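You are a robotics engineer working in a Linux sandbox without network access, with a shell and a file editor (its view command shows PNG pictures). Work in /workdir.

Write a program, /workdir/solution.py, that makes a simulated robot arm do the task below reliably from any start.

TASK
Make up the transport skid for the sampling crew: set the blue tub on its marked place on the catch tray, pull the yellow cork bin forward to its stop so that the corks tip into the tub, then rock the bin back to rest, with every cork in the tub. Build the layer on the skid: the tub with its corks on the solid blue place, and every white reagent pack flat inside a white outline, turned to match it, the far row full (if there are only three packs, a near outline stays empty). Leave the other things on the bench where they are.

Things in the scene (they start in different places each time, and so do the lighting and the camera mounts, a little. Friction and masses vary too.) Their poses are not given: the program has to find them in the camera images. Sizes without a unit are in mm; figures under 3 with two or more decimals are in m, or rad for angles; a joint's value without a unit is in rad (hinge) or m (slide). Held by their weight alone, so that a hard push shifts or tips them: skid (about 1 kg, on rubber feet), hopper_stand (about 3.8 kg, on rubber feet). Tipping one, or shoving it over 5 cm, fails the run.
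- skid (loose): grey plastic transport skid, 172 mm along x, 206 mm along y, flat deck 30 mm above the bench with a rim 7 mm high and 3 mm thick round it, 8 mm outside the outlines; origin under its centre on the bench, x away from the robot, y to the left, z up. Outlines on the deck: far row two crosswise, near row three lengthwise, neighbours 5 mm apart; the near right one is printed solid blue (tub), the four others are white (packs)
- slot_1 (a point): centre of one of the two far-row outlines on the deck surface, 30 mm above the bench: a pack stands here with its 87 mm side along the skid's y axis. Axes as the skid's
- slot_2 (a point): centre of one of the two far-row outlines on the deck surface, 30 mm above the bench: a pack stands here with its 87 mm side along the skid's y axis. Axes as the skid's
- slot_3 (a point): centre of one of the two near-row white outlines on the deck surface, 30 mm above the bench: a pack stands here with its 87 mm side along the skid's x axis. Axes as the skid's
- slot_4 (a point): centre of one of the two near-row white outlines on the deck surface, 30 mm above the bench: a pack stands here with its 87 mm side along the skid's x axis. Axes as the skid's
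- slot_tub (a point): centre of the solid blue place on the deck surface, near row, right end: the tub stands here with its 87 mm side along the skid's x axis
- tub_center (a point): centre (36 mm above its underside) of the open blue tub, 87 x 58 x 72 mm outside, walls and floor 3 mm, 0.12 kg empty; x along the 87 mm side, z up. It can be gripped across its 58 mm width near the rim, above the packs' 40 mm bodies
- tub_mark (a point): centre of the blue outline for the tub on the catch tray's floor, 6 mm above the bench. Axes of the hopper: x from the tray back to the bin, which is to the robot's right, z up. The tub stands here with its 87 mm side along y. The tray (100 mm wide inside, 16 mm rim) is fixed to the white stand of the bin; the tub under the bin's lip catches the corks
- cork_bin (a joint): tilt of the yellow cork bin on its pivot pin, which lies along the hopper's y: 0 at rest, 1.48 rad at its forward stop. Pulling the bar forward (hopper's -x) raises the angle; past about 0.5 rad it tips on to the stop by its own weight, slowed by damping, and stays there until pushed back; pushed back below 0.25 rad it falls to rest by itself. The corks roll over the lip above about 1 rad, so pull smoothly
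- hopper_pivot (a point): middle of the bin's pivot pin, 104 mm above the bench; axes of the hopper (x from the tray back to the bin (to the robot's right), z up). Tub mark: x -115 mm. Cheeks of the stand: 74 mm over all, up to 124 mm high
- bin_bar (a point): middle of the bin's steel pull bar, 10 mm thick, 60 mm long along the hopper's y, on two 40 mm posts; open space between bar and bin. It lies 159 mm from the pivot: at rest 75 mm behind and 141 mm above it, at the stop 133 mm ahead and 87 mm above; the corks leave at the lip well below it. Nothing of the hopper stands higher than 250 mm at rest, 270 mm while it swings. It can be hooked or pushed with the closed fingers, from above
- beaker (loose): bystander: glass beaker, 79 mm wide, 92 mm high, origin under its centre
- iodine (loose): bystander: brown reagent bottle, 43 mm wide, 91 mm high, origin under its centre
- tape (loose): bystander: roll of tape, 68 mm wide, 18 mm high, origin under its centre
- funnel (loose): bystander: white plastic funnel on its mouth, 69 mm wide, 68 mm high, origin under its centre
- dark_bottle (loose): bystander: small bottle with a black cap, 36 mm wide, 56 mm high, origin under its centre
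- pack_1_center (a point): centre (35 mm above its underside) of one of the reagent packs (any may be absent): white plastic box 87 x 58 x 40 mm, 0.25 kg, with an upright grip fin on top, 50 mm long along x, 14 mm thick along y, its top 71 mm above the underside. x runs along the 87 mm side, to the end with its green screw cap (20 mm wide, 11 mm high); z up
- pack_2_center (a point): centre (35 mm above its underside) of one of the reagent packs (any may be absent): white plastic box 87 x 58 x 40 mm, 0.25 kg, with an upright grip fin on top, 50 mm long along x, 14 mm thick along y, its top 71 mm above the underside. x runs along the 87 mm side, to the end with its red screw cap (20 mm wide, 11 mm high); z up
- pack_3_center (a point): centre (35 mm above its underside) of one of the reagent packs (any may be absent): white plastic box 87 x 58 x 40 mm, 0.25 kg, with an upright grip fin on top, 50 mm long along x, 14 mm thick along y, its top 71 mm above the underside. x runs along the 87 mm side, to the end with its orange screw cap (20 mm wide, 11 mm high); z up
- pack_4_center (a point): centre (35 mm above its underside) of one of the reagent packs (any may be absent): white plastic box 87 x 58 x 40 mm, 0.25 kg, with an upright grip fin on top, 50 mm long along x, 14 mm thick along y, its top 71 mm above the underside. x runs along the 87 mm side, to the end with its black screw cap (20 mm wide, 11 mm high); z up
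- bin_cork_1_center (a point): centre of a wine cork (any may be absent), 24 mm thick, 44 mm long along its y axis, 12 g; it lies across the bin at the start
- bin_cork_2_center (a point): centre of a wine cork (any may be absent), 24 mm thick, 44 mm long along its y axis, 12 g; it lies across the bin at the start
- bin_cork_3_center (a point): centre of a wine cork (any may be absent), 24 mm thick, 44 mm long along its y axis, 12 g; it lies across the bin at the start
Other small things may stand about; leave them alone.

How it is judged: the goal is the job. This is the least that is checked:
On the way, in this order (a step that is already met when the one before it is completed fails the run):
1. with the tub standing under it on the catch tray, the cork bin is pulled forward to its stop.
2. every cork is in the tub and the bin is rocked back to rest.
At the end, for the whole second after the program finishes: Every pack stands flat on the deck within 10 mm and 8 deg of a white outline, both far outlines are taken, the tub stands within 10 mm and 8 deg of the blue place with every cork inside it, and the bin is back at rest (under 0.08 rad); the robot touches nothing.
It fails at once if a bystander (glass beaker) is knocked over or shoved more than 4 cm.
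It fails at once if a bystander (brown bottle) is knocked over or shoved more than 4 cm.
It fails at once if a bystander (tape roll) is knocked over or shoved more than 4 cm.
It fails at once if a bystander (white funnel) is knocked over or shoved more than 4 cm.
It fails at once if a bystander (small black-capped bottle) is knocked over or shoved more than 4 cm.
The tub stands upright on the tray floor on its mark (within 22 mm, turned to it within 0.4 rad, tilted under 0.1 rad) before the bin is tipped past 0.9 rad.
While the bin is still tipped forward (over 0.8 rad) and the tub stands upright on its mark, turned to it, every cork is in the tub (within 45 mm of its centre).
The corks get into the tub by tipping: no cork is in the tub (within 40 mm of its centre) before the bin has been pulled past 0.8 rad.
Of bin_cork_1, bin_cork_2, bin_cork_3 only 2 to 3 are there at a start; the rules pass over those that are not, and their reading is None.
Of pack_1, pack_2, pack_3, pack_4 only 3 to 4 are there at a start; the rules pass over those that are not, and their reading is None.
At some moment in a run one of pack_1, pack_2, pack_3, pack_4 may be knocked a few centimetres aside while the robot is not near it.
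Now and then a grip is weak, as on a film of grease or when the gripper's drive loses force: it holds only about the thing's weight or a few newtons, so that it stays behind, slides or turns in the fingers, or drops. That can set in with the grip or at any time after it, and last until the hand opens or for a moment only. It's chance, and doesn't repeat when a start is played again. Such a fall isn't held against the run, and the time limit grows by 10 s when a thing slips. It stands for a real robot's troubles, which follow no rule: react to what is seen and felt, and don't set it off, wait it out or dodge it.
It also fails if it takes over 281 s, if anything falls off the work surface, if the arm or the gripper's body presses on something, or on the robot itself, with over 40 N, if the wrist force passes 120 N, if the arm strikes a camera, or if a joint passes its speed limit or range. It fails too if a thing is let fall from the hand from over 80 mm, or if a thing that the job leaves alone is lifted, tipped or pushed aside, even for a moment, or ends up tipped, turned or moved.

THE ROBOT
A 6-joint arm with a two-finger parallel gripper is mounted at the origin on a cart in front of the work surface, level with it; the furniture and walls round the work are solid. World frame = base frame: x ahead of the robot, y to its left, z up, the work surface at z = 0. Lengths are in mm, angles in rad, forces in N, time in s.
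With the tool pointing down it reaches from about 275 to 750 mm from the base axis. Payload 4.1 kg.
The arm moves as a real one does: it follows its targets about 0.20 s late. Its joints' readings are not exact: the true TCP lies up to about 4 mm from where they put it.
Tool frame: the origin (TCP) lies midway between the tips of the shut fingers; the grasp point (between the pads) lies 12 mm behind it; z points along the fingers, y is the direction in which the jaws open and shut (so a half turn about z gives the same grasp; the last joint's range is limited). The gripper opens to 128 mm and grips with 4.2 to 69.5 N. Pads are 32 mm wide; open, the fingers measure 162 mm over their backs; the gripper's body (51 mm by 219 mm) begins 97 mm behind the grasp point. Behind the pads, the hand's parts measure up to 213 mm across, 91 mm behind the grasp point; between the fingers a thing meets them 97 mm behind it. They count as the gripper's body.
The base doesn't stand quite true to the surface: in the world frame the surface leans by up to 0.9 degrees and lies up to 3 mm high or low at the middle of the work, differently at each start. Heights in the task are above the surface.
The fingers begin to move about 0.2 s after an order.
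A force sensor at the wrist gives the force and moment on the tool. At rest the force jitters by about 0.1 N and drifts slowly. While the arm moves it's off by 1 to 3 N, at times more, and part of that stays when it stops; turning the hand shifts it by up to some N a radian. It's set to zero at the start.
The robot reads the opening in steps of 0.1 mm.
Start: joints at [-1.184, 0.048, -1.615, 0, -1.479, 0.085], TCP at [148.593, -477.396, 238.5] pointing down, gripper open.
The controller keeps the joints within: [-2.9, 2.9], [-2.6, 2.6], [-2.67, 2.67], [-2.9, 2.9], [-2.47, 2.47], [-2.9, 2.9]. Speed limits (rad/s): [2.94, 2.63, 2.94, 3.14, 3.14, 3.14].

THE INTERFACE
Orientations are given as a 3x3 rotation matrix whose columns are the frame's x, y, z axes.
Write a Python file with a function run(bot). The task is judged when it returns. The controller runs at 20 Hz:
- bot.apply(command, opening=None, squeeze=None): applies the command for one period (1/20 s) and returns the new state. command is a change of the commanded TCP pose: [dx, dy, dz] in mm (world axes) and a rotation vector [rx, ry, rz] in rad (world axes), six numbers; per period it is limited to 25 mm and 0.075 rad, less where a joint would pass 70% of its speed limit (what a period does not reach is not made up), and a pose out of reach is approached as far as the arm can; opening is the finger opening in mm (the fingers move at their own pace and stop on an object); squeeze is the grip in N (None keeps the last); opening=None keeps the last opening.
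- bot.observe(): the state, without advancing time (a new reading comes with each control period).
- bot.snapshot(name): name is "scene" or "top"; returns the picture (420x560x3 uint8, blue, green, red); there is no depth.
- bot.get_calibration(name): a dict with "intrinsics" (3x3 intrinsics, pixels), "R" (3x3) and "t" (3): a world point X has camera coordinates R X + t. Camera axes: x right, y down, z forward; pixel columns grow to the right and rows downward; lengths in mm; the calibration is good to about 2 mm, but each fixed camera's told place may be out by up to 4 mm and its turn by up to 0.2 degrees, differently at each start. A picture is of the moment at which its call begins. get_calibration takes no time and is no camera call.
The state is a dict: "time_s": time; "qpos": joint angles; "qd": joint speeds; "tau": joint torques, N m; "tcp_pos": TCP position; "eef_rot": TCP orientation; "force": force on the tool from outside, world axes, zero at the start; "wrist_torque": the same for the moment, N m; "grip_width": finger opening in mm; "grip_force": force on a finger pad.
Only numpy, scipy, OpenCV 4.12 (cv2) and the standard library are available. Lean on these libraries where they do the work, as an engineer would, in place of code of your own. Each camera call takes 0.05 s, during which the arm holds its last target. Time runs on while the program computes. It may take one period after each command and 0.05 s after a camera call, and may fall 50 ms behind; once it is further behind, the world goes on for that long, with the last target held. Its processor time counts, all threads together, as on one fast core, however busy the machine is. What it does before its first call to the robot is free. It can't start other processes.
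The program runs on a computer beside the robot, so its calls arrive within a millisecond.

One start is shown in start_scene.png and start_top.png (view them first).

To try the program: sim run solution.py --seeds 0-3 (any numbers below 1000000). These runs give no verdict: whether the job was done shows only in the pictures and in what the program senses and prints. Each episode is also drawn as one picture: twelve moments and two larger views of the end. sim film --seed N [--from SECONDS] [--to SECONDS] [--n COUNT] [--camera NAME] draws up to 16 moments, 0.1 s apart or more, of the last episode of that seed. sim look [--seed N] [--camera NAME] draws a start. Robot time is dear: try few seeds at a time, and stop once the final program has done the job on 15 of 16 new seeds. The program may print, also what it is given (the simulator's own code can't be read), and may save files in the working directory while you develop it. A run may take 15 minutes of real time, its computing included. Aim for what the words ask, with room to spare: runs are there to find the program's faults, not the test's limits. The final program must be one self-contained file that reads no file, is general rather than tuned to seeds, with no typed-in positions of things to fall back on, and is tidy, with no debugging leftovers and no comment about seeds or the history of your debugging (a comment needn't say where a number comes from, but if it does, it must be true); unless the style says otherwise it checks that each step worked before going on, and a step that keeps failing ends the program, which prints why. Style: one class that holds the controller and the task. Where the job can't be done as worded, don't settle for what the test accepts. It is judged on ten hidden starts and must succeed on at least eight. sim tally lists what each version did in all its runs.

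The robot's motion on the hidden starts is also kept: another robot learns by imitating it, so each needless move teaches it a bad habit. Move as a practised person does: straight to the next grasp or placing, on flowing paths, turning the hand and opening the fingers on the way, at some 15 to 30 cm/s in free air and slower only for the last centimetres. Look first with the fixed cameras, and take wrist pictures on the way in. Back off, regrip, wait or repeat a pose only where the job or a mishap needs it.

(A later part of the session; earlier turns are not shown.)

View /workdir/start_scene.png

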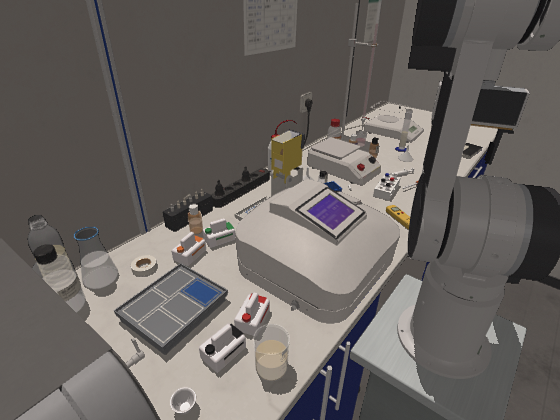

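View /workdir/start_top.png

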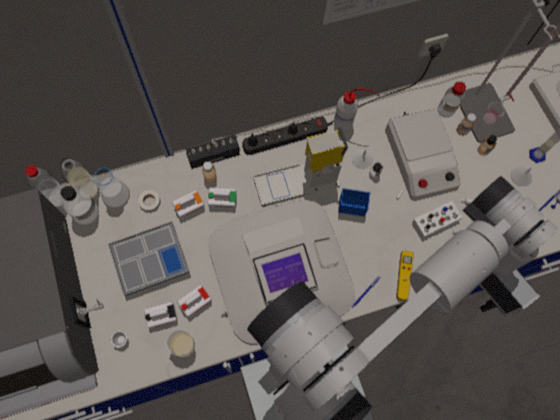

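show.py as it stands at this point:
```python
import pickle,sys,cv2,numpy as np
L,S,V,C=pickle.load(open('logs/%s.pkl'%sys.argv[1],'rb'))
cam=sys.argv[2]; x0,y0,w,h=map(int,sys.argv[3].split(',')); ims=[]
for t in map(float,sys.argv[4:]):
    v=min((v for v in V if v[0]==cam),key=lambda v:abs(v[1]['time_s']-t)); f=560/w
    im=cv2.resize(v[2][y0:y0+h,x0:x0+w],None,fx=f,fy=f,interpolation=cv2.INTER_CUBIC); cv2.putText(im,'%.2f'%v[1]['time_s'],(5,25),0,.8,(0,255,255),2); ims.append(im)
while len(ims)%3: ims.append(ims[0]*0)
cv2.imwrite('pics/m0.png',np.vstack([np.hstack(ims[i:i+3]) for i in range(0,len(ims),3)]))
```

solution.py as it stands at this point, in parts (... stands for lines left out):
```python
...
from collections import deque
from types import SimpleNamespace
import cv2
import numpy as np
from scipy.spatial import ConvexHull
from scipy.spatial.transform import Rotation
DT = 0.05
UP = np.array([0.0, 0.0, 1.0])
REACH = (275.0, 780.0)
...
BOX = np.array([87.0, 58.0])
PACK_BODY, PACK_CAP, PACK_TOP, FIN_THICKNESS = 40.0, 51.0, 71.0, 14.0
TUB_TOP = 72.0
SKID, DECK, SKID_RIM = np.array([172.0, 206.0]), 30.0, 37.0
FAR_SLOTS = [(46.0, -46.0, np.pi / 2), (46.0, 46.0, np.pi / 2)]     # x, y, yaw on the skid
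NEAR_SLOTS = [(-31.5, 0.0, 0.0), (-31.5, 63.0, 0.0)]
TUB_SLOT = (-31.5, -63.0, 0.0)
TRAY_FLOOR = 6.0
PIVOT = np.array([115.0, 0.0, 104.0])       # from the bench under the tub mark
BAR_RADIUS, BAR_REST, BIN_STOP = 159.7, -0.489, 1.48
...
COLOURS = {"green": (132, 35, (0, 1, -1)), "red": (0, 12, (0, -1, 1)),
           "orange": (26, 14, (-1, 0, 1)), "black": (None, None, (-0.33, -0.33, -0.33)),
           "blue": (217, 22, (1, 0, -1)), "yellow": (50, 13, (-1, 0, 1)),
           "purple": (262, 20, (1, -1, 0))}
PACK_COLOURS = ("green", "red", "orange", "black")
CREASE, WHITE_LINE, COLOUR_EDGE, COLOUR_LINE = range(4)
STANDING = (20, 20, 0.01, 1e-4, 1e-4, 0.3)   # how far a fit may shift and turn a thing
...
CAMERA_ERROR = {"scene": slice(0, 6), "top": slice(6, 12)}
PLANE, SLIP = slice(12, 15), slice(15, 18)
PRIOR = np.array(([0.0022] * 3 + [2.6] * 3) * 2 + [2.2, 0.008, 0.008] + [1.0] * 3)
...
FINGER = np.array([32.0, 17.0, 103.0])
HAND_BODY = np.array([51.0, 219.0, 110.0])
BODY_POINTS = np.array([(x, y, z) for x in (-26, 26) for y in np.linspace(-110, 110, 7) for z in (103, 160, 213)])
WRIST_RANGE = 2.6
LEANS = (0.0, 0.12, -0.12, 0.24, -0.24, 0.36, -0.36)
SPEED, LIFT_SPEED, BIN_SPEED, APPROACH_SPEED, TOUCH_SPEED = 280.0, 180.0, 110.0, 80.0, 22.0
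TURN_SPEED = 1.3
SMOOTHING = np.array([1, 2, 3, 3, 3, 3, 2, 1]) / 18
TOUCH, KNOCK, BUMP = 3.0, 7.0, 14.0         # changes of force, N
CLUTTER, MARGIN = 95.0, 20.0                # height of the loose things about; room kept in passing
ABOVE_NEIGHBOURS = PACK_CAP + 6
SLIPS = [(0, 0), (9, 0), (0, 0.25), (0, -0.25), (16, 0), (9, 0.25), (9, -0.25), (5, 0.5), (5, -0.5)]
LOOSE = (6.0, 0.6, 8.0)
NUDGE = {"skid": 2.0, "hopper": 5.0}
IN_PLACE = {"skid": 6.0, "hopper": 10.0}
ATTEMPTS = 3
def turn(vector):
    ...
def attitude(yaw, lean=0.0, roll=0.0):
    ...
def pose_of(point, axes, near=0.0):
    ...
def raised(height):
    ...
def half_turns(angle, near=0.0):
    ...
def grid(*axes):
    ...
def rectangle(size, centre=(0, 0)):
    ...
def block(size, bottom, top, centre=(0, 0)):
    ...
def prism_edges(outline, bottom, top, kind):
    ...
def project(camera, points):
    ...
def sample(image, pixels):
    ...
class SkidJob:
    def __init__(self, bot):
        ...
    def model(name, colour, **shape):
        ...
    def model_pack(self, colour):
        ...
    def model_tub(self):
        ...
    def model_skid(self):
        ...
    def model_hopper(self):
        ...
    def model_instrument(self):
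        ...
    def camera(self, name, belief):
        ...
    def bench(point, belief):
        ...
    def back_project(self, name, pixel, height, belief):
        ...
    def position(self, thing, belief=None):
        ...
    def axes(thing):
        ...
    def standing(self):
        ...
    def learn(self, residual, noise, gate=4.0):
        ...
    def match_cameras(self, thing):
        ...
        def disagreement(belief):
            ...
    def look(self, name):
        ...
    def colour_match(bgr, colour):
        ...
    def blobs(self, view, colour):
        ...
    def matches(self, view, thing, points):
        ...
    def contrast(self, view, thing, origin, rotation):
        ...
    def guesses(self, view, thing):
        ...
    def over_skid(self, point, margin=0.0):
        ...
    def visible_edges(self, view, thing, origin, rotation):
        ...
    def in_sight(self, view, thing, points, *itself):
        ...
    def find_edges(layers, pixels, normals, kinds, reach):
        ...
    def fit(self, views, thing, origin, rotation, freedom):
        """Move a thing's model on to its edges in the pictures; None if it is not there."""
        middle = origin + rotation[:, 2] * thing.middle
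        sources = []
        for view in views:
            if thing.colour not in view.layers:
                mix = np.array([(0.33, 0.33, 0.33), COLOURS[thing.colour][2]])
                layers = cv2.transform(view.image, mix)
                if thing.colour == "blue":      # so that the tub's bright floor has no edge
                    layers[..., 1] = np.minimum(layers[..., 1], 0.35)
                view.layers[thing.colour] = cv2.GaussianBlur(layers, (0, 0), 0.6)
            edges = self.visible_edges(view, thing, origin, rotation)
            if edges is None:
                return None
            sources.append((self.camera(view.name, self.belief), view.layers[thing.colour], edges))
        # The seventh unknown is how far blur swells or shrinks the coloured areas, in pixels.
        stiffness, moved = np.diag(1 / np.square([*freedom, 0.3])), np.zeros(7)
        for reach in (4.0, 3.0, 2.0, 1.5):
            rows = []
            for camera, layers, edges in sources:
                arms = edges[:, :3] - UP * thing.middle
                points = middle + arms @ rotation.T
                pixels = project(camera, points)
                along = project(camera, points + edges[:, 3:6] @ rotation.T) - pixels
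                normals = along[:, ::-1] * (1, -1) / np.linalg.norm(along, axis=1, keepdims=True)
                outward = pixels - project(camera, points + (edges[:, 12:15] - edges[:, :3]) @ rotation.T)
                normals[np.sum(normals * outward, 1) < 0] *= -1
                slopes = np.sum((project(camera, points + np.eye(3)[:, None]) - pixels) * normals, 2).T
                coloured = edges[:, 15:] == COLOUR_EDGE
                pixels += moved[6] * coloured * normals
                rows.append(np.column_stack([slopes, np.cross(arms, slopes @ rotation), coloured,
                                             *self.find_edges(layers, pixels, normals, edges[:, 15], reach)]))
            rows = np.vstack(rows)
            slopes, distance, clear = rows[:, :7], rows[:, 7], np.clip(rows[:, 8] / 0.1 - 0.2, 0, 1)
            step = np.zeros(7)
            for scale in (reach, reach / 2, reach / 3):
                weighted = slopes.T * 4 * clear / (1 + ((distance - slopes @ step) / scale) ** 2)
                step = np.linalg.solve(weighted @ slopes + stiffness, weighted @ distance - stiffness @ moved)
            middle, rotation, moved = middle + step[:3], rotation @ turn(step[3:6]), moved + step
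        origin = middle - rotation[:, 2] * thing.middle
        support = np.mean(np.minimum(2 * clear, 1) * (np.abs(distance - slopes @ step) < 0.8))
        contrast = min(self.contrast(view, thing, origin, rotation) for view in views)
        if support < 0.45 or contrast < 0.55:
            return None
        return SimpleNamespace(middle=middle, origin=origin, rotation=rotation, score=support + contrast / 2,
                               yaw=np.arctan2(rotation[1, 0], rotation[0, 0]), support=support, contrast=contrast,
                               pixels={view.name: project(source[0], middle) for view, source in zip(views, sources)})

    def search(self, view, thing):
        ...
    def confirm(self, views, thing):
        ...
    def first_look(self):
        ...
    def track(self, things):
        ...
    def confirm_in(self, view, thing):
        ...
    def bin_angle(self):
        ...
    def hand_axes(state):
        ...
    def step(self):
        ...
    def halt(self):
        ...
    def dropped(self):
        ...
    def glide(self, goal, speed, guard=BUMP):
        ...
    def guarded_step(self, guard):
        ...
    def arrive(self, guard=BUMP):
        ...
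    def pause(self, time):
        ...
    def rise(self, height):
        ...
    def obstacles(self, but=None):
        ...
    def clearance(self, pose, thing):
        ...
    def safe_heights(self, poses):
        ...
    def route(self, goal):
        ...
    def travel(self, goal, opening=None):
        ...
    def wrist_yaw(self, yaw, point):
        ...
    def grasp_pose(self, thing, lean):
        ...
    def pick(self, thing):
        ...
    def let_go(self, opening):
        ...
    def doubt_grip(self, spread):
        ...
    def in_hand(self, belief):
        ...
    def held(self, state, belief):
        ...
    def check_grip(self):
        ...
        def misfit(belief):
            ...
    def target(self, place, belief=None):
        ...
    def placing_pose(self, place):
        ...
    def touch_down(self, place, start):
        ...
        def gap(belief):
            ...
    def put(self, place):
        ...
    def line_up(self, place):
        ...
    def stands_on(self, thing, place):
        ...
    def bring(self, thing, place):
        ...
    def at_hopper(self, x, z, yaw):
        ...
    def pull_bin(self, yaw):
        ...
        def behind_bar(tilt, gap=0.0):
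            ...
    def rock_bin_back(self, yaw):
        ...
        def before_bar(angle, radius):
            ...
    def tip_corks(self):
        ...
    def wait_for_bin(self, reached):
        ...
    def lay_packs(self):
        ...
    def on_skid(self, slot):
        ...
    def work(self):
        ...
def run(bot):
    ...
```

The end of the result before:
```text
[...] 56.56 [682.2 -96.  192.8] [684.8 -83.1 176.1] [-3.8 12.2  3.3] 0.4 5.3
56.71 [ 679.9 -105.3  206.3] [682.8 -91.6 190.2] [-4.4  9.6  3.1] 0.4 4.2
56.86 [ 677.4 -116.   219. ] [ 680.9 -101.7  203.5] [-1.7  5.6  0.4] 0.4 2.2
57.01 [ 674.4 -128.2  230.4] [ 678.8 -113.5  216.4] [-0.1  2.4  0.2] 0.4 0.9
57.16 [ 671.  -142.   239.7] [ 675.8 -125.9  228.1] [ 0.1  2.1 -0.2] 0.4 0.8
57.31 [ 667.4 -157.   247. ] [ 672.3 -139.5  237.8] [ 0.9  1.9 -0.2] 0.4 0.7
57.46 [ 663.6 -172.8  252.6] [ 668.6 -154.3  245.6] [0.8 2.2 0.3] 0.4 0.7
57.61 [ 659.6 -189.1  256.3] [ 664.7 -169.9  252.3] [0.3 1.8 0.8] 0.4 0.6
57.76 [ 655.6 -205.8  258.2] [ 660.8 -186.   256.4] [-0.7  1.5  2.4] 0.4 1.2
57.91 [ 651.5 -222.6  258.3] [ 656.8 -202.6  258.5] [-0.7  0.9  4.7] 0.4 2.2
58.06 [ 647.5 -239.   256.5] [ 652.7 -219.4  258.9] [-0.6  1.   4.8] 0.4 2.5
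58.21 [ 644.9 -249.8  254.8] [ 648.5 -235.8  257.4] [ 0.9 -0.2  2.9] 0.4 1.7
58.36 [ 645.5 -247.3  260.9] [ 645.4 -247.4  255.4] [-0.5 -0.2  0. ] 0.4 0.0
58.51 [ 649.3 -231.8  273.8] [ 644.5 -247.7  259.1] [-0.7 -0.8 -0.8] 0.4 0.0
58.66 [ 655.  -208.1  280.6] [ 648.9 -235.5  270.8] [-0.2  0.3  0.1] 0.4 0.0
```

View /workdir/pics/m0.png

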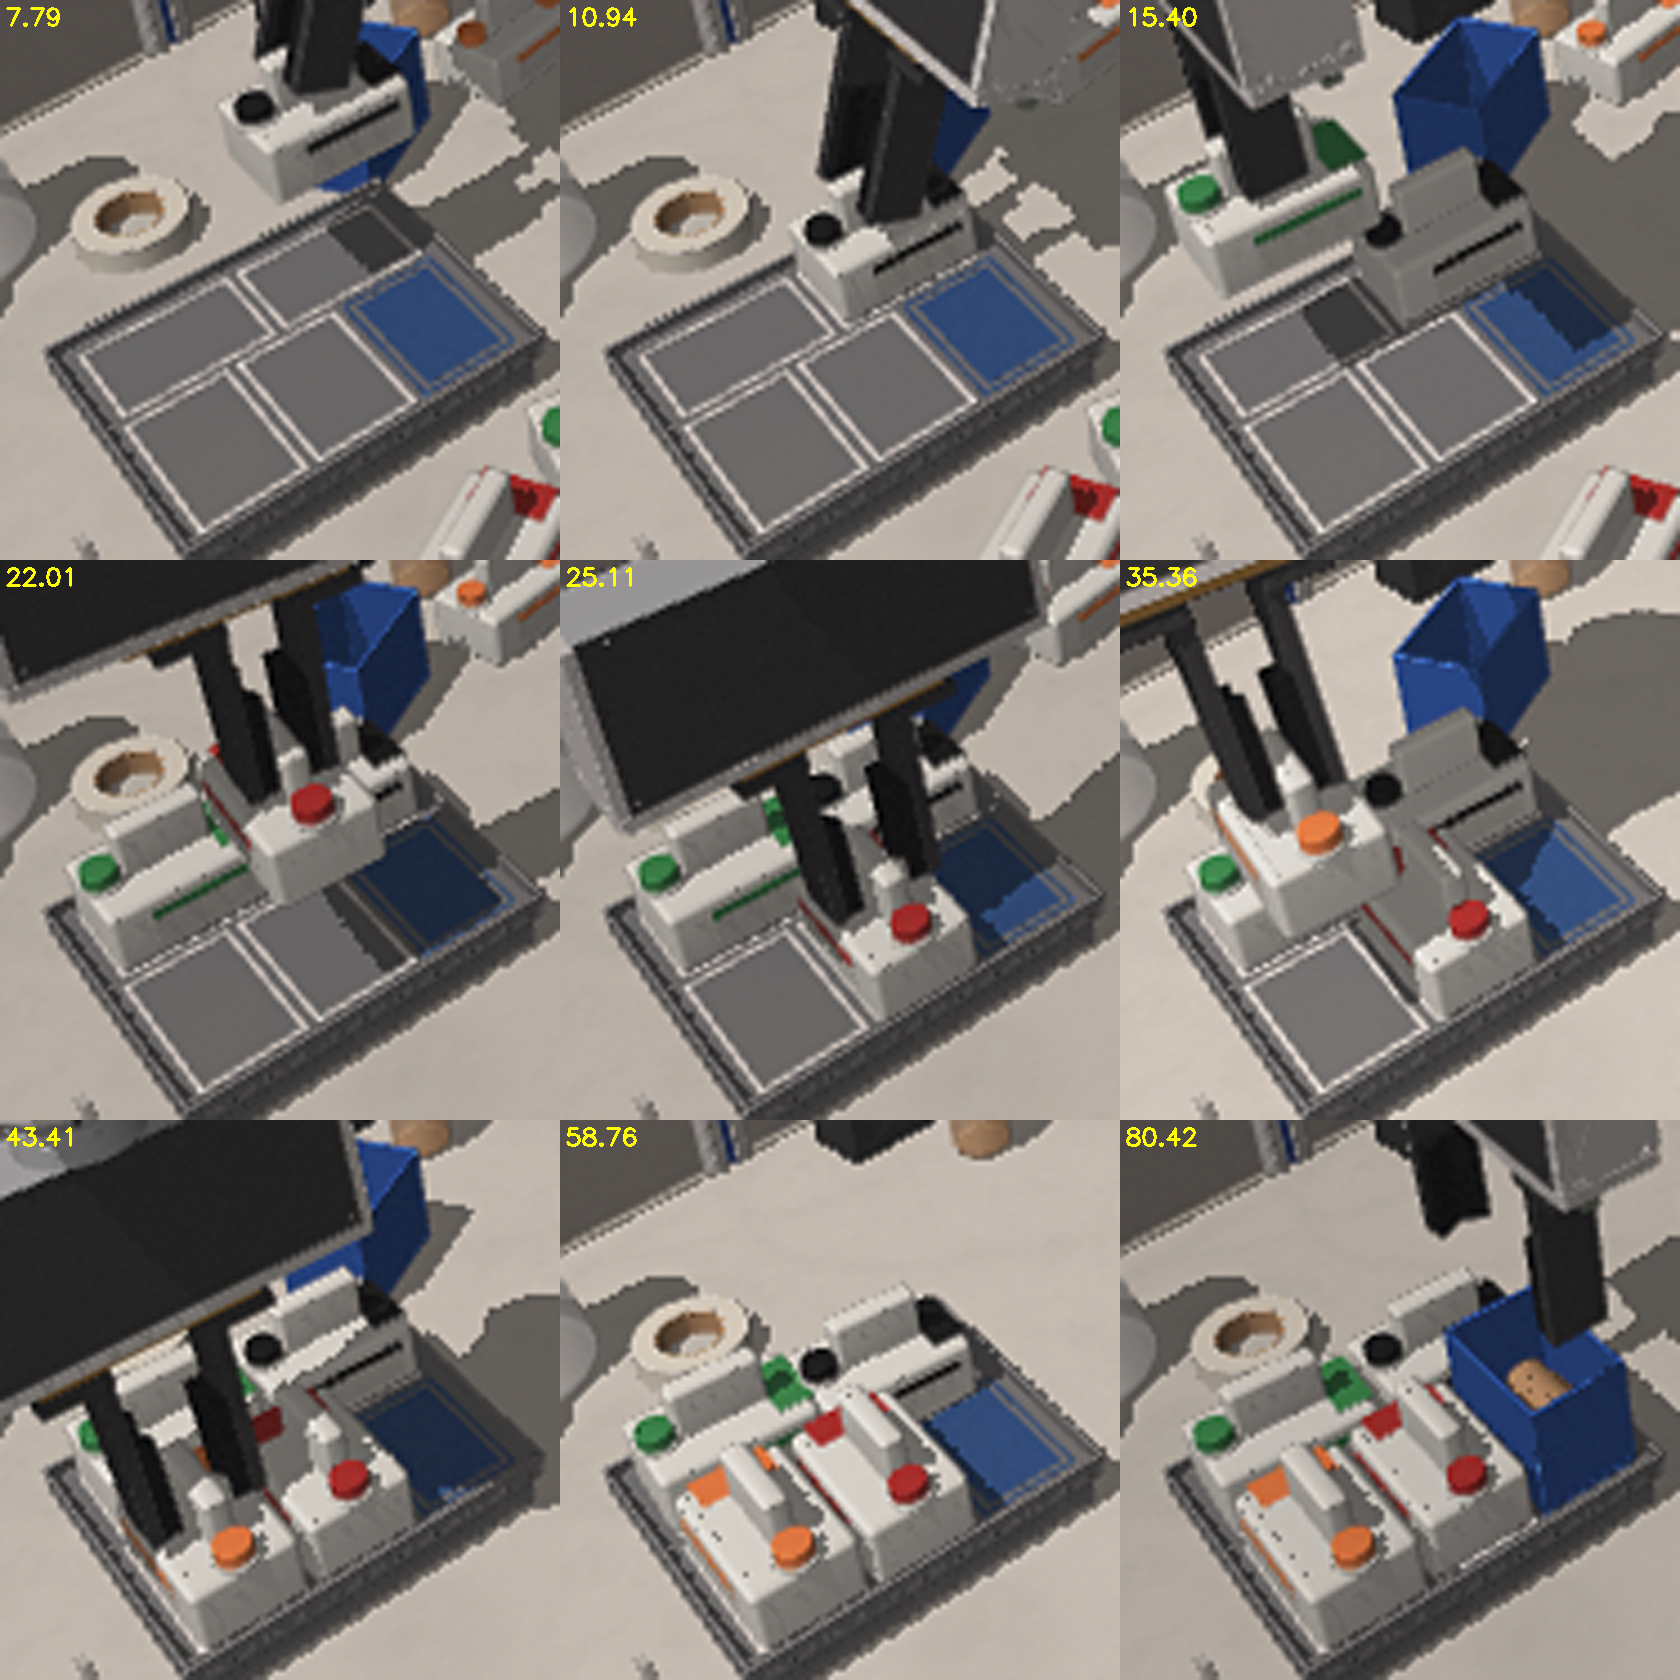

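```bash
cd /workdir; cat > off.py <<'E'
import pickle,sys,cv2,numpy as np
np.set_printoptions(precision=1,suppress=True,linewidth=200)
src=open('solution.py').read()
k="        if support < "
assert k in src
LAST=[]
exec(src.replace(k,"        LAST[:]=[edges,pixels+normals*(slopes@step)[:,None],normals,distance-slopes@step,clear,slopes,support,contrast]\n"+k))
def at(key,t,cam='scene'):
    L,S,V,C=pickle.load(open('logs/%s.pkl'%key,'rb'))
    class B:
        t=0
        def v(s,n): return min((v for v in V if v[0]==n),key=lambda v:abs(v[1]['time_s']-s.t))
        def observe(s): return s.v(cam)[1]
        def get_calibration(s,n): return C[n]
        def snapshot(s,n): return s.v(n)[2]
    b=B(); j=SkidJob(b); j.first_look(); b.t=t; j.belief=b.v(cam)[3]
    return j,b
def tile(im,c,f=10,h=28):
    c=np.round(c).astype(int); im=cv2.resize(im[c[1]-h:c[1]+h,c[0]-h:c[0]+h],None,fx=f,fy=f,interpolation=cv2.INTER_CUBIC)
    for p,n,r,cl in zip(*LAST[1:5]):
        q=lambda p:tuple(((p-c+h+.5)*f).astype(int))
        cv2.circle(im,q(p),2,(255,0,255),-1)
        if cl>.3: cv2.line(im,q(p),q(p+n*r),(0,255,255),1)
    return im
E
cat > t2.py <<'E'
from off import *
T=[]
for t,col,o,y in ((22.0,'red',[518,328,114.5],171),(35.36,'orange',[542,372,117],170),(15.4,'green',[589,356,118.6],81),(7.8,'black',[575.7,261.6,119],82),(27.66,'red',[522,325,110.7],171),(41.3,'orange',[532,387.7,110],171)):
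    j,b=at('155240',t); v=j.look('scene'); v.standing=[]; p=[p for p in j.packs if p.colour==col][0]
    for fr in (.1,.001):
        f=j.fit([v],p,np.array(o,float),attitude(np.radians(y)),(20,20,.01,.005,fr,.005)); print(t,f.middle,np.degrees(pose_of(f.origin,f.rotation)[3:]),f.support)
    T.append(tile(b.snapshot('scene'),f.pixels['scene']))
cv2.imwrite('pics/m0.png',np.vstack([np.hstack(T[:3]),np.hstack(T[3:])]))
E
python3 t2.py
```

View /workdir/pics/m0.png

```text
22.0 [516.8 329.8 156.5] [171.    4.1   0.2] 0.7134309512873491
22.0 [516.1 330.1 156.5] [170.9   0.    0.1] 0.5827748999451146
35.36 [539.8 373.3 159. ] [169.6   4.9   0.1] 0.8500411728235681
35.36 [536.5 374.5 159. ] [169.5   0.    0.2] 0.7985822426052545
15.4 [588.7 355.7 160.6] [81.1  0.  -0.2] 0.7571167103992485
15.4 [588.8 355.7 160.6] [81.  -0.  -0.1] 0.7750544545072946
7.8 [575.8 262.5 161. ] [82.1  0.9 -0.1] 0.6930867882248778
7.8 [575.5 262.5 161. ] [82.1  0.  -0.1] 0.6717702818213043
27.66 [519.5 326.  152.7] [171.2   3.4   0.2] 0.7020771843518397
27.66 [518.6 326.2 152.7] [171.    0.    0.3] 0.6561611881551817
41.3 [528. 388. 152.] [171.    5.5  -0. ] 0.8006908517772868
41.3 [525.1 388.9 152. ] [171.    0.    0.1] 0.685545964160208
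```

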